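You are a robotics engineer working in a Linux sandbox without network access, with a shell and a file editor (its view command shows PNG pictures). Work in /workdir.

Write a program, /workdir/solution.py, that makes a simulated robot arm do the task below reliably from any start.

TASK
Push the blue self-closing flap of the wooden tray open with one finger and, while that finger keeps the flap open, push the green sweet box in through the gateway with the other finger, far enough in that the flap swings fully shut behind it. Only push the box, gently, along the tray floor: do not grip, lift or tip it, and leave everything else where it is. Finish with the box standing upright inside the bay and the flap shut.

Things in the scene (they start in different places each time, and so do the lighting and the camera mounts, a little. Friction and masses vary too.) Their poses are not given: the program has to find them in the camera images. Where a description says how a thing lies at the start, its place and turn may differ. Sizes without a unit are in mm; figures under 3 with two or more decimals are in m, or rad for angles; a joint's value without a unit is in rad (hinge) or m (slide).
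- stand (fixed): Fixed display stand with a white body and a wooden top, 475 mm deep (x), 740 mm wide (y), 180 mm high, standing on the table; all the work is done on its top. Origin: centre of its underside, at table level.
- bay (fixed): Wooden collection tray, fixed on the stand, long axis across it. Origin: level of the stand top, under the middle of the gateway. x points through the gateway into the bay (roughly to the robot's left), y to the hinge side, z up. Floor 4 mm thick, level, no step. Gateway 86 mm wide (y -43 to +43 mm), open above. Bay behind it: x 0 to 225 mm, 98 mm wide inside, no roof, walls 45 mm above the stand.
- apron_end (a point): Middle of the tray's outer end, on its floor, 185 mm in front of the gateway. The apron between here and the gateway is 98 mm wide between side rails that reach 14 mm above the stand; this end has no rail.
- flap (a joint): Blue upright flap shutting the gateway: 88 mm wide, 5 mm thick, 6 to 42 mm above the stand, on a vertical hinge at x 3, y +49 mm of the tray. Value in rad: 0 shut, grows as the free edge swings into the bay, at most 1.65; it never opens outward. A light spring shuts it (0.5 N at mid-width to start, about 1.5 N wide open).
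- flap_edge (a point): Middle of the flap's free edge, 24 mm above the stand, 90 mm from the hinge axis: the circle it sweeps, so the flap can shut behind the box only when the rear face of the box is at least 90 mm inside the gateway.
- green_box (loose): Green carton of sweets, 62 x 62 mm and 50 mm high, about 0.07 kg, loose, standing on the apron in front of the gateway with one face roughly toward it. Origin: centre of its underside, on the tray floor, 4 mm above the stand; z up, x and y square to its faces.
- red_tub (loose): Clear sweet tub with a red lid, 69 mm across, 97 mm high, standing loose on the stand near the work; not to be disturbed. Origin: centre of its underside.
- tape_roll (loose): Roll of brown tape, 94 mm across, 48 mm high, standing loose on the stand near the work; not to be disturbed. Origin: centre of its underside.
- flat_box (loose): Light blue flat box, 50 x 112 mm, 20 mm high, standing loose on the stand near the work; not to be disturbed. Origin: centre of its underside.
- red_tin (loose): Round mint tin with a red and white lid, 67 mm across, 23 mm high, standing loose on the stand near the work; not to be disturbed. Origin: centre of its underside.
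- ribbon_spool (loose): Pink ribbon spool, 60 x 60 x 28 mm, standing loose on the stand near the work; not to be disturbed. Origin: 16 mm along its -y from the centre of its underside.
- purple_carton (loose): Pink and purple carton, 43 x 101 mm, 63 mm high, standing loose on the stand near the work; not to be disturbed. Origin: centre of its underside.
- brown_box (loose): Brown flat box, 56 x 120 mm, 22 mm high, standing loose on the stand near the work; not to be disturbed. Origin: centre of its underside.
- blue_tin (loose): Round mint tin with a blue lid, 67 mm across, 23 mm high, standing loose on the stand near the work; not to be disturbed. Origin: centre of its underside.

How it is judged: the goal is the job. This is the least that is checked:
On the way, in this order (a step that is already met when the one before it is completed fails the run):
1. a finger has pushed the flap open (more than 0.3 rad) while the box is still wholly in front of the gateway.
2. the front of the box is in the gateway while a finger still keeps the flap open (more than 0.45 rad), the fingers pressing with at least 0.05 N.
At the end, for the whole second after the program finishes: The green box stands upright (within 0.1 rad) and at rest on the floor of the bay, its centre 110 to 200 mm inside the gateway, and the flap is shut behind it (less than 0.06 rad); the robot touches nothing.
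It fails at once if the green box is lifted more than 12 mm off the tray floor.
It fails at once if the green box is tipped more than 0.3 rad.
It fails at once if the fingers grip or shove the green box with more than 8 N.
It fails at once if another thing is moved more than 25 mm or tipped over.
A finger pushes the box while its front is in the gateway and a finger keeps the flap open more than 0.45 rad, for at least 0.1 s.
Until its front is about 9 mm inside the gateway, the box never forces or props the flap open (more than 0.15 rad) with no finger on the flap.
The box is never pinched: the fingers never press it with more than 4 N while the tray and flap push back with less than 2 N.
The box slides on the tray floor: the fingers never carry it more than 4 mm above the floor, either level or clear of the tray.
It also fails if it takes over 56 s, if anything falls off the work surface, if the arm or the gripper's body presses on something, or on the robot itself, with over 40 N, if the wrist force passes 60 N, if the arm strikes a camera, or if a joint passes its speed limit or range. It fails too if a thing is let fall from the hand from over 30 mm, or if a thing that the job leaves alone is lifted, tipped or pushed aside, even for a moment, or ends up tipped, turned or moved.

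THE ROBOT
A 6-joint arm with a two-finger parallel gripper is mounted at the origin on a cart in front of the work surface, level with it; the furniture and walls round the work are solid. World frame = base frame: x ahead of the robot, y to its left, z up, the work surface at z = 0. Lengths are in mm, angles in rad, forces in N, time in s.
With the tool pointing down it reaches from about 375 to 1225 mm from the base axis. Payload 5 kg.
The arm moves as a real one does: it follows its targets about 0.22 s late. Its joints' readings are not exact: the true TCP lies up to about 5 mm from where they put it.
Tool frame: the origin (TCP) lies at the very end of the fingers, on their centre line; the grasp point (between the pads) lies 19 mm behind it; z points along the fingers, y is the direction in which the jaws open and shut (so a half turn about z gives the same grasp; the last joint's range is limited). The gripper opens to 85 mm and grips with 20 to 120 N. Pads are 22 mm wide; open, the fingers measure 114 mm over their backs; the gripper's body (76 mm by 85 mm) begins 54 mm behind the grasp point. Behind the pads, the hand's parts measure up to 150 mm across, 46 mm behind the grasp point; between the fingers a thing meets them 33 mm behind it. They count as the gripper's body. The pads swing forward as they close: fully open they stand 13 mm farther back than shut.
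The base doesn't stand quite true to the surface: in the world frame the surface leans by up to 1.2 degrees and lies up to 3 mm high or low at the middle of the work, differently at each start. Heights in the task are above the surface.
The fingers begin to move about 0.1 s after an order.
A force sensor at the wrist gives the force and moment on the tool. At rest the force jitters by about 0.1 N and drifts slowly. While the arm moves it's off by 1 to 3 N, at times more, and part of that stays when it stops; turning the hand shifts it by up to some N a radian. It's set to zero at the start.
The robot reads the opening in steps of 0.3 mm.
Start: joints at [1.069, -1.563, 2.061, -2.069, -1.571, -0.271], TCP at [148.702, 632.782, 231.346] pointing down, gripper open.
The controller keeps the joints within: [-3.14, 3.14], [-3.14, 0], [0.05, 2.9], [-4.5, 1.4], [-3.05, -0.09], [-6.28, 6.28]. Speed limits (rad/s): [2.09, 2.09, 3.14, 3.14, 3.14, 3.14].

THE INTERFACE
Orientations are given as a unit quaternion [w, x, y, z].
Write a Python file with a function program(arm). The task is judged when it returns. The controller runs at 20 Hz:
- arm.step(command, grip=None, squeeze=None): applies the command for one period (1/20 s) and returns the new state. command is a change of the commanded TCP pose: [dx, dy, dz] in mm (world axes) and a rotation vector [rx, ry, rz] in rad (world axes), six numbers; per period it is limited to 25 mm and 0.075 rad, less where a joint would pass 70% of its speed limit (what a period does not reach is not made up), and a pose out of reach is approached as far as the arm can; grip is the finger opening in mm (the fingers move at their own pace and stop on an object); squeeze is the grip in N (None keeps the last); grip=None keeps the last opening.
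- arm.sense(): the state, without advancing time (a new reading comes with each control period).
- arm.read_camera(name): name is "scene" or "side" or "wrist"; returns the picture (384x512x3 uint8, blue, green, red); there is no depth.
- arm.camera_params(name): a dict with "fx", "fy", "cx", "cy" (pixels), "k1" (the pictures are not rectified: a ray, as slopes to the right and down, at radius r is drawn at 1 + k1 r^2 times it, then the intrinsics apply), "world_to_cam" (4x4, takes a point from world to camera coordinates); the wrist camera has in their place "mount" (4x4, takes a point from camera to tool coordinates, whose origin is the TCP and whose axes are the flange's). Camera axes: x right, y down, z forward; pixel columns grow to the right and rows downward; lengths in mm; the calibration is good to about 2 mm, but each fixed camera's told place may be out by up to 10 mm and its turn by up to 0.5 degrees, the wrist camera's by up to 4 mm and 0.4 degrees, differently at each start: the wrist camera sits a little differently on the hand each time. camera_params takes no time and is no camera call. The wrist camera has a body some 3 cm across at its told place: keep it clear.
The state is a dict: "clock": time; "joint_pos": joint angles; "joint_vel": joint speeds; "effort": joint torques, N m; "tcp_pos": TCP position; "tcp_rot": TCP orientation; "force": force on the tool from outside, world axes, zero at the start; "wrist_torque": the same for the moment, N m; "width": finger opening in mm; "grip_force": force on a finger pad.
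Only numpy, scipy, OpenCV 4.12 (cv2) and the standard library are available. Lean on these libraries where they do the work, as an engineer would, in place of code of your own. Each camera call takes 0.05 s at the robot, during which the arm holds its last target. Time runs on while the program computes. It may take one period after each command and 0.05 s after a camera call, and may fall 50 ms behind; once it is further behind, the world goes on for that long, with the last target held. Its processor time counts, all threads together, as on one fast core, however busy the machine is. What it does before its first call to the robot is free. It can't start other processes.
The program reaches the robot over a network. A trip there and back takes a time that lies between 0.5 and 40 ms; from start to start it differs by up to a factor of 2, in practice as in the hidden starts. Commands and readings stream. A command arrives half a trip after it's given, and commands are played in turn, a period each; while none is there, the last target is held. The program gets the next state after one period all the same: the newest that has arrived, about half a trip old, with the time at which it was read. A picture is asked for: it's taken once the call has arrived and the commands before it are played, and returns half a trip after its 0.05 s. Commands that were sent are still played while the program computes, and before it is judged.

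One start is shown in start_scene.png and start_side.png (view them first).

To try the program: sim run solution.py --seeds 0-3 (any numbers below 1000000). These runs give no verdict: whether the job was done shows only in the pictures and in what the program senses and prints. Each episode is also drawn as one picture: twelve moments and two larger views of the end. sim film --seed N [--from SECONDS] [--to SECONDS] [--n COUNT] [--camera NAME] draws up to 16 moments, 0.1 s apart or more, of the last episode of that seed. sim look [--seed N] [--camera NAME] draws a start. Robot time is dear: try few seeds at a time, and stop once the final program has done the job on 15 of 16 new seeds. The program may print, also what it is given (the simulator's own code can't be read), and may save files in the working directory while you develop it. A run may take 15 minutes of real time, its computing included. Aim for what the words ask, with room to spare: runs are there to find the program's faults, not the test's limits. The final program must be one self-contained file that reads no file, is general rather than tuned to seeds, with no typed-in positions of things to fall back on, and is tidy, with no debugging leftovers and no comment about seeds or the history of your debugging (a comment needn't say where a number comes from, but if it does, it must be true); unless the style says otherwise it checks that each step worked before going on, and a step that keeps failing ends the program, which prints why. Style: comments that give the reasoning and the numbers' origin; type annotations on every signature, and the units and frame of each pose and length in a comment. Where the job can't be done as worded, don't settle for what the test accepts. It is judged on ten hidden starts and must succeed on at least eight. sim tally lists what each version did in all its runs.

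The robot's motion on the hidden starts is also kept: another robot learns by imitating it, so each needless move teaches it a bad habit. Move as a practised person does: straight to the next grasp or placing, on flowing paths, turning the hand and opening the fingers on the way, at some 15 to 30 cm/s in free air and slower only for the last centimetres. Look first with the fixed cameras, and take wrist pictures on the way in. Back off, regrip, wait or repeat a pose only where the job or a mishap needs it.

View /workdir/start_scene.png

View /workdir/start_side.png

```bash
cd /workdir; ls -la; sim --help; sim run --help; sim look --help; sim film --help; python3 -V; nproc
```

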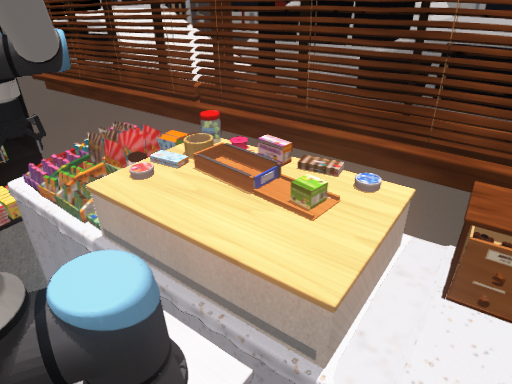

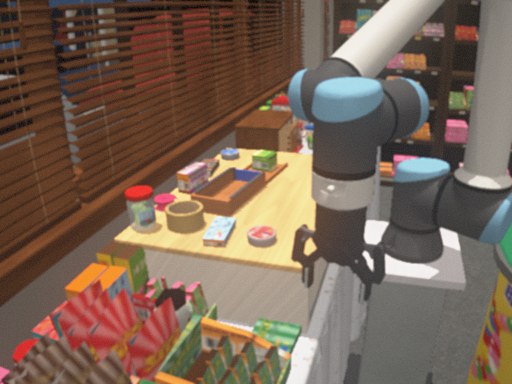

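```text
total 620
drwxr-xr-x  3 agent agent   4096 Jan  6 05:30 .
drwxr-xr-x 23 root  root    4096 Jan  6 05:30 ..
drwxr-xr-x  2 agent agent   4096 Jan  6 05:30 pics
-rw-r--r--  1 agent agent 282214 Jan  1  1970 start_scene.png
-rw-r--r--  1 agent agent 336819 Jan  1  1970 start_side.png
usage: sim [-h] {run,look,film,tally} ...

positional arguments:
  {run,look,film,tally}

options:
  -h, --help            show this help message and exit
usage: sim run [-h] [--seeds SEEDS] [--film] program

positional arguments:
  program

options:
  -h, --help     show this help message and exit
  --seeds SEEDS
  --film
usage: sim look [-h] [--seed SEED] [--camera CAMERA]

options:
  -h, --help       show this help message and exit
  --seed SEED
  --camera CAMERA
usage: sim film [-h] [--seed SEED] [--from START] [--to STOP] [--n N]
                [--camera CAMERA]

options:
  -h, --help       show this help message and exit
  --seed SEED
  --from START
  --to STOP
  --n N
  --camera CAMERA
Python 3.13.15
4
```

```bash
cd /workdir; mkdir -p d; cat > probe.py <<'E'
import numpy as np, cv2, pickle, time, os
def program(arm):
    s=arm.sense(); print(s)
    D={'s':s}
    for n in ('scene','side','wrist'):
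        D[n]=(arm.read_camera(n),arm.camera_params(n)); print(n,D[n][1])
    k=len(os.listdir('d'))
    pickle.dump(D,open(f'd/p{k}.pkl','wb'))
E
sim run probe.py --seeds 0; ls d pics; for i in 1 2 3; do sim look --seed $i; done; sim tally
```

```text
seed 0: ran (1.52 s)
  peaks (forces smoothed over 0.04 s; joint_speed as a share of its limit): {'wrist_N': 0.04, 'joint_speed': 0.0}
  printed:
    {'clock': 0.0, 'joint_pos': array([ 1.06899637, -1.56330178,  2.06120683, -2.06879872, -1.57079967,
           -0.27100929]), 'joint_vel': array([ 2.05222185e-03, -9.21005120e-04, -4.09139848e-03, -1.21722513e-03,
           -3.45942204e-03, -8.20776056e-05]), 'effort': array([ 8.31810082e-02, -4.28214317e+01, -4.13355894e+01, -4.13406390e+00,
           -1.51876399e-02,  1.13068920e-02]), 'tcp_pos': array([148.70222053, 632.77797293, 231.34286505]), 'tcp_rot': array([-1.73709021e-05,  7.83819909e-01,  6.20988202e-01,  4.54995305e-05]), 'force': array([0., 0., 0.]), 'wrist_torque': array([-3.07194935e-05, -4.32233088e-04,  2.61462290e-04]), 'grip_force': 0.0, 'width': 85.272}
    scene {'fx': 353.7677425280264, 'fy': 353.7677425280264, 'cx': 251.99871209709042, 'cy': 194.47466357922704, 'k1': -0.056798378502106936, 'world_to_cam': array([[ 6.00477407e-01, -7.98604838e-01, -4.07086613e-02,
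            -2.23191548e+02],
           [-4.35842567e-01, -2.84182142e-01, -8.53979957e-01,
             3.36756671e+02],
           [ 6.70423851e-01,  5.30538238e-01, -5.18710939e-01,
             6.56139959e+02],
           [ 0.00000000e+00,  0.00000000e+00,  0.00000000e+00,
             1.00000000e+00]])}
    side {'fx': 442.35915991504527, 'fy': 442.35915991504527, 'cx': 259.0485849288418, 'cy': 193.45427062622116, 'k1': -0.176052667137689, 'world_to_cam': array([[-9.42111027e-01, -3.34985032e-01, -1.45547561e-02,
             4.61431282e+02],
           [-1.20911999e-01,  3.79899275e-01, -9.17091505e-01,
             1.55101820e+02],
           [ 3.12741268e-01, -8.62242176e-01, -3.98411006e-01,
             1.29657369e+03],
           [ 0.00000000e+00,  0.00000000e+00,  0.00000000e+00,
             1.00000000e+00]])}
    wrist {'fx': 341.0137748409011, 'fy': 341.0137748409011, 'cx': 257.37054503392557, 'cy': 195.98138950719118, 'k1': 0.018887438692193306, 'mount': array([[ 1.09541314e-03, -9.63742154e-01, -2.66833020e-01,
             6.68316944e+01],
           [ 9.99999319e-01,  1.16334925e-03, -9.65259539e-05,
             2.14693388e+01],
           [ 4.03446124e-04, -2.66832732e-01,  9.63742772e-01,
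            -1.42131482e+02],
           [ 0.00000000e+00,  0.00000000e+00,  0.00000000e+00,
             1.00000000e+00]])}
1 run
d:
p0.pkl

pics:
picture: /workdir/pics/look_1.png
picture: /workdir/pics/look_2.png
picture: /workdir/pics/look_3.png
version 1, probe.py: 1 runs, on seeds 0; peak wrist force 0 N, highest fall 0 mm, largest shift of a thing to be left alone 0 mm
The program as it stands hasn't run.
```

View /workdir/pics/look_1.png

View /workdir/pics/look_2.png

View /workdir/pics/look_3.png

```bash
cd /workdir; python3 -c "
import pickle,cv2,numpy as np
D=pickle.load(open('d/p0.pkl','rb'))
a=cv2.resize(D['scene'][0][100:250,150:400],None,fx=5,fy=5,interpolation=cv2.INTER_CUBIC)
cv2.imwrite('pics/a.png',a);cv2.imwrite('pics/b.png',D['wrist'][0])
for n in('scene','side'):print(np.linalg.inv(D[n][1]['world_to_cam']))
print(cv2.imread('pics/look_1.png').shape)
"; python3 -c "import matplotlib"; python3 -c "import mujoco"
```

View /workdir/pics/a.png

View /workdir/pics/b.png

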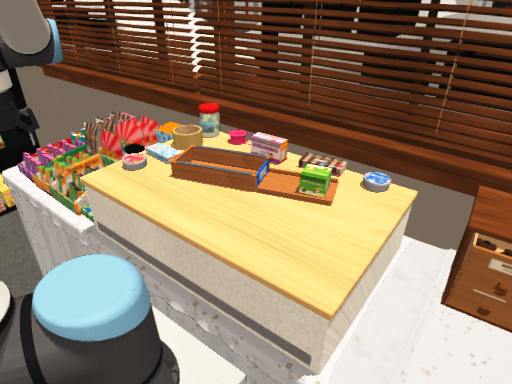

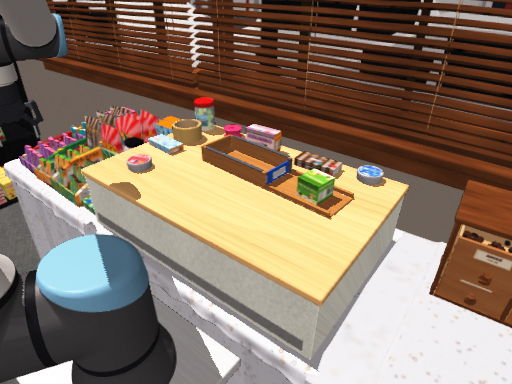

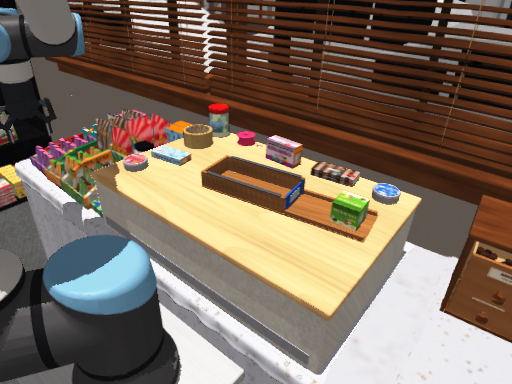

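```text
[[ 6.00477407e-01 -4.35842567e-01  6.70423851e-01 -1.59097504e+02]
 [-7.98604838e-01 -2.84182142e-01  5.30538238e-01 -4.30648956e+02]
 [-4.07086613e-02 -8.53979957e-01 -5.18710939e-01  6.18844592e+02]
 [ 0.00000000e+00  0.00000000e+00  0.00000000e+00  1.00000000e+00]]
[[-9.42111027e-01 -1.20911999e-01  3.12741268e-01  4.79810699e+01]
 [-3.34985032e-01  3.79899275e-01 -8.62242176e-01  1.21361002e+03]
 [-1.45547561e-02 -9.17091505e-01 -3.98411006e-01  6.65527809e+02]
 [ 0.00000000e+00  0.00000000e+00  0.00000000e+00  1.00000000e+00]]
(384, 512, 3)
Traceback (most recent call last):
  File "<string>", line 1, in <module>
    import matplotlib
ModuleNotFoundError: No module named 'matplotlib'
```

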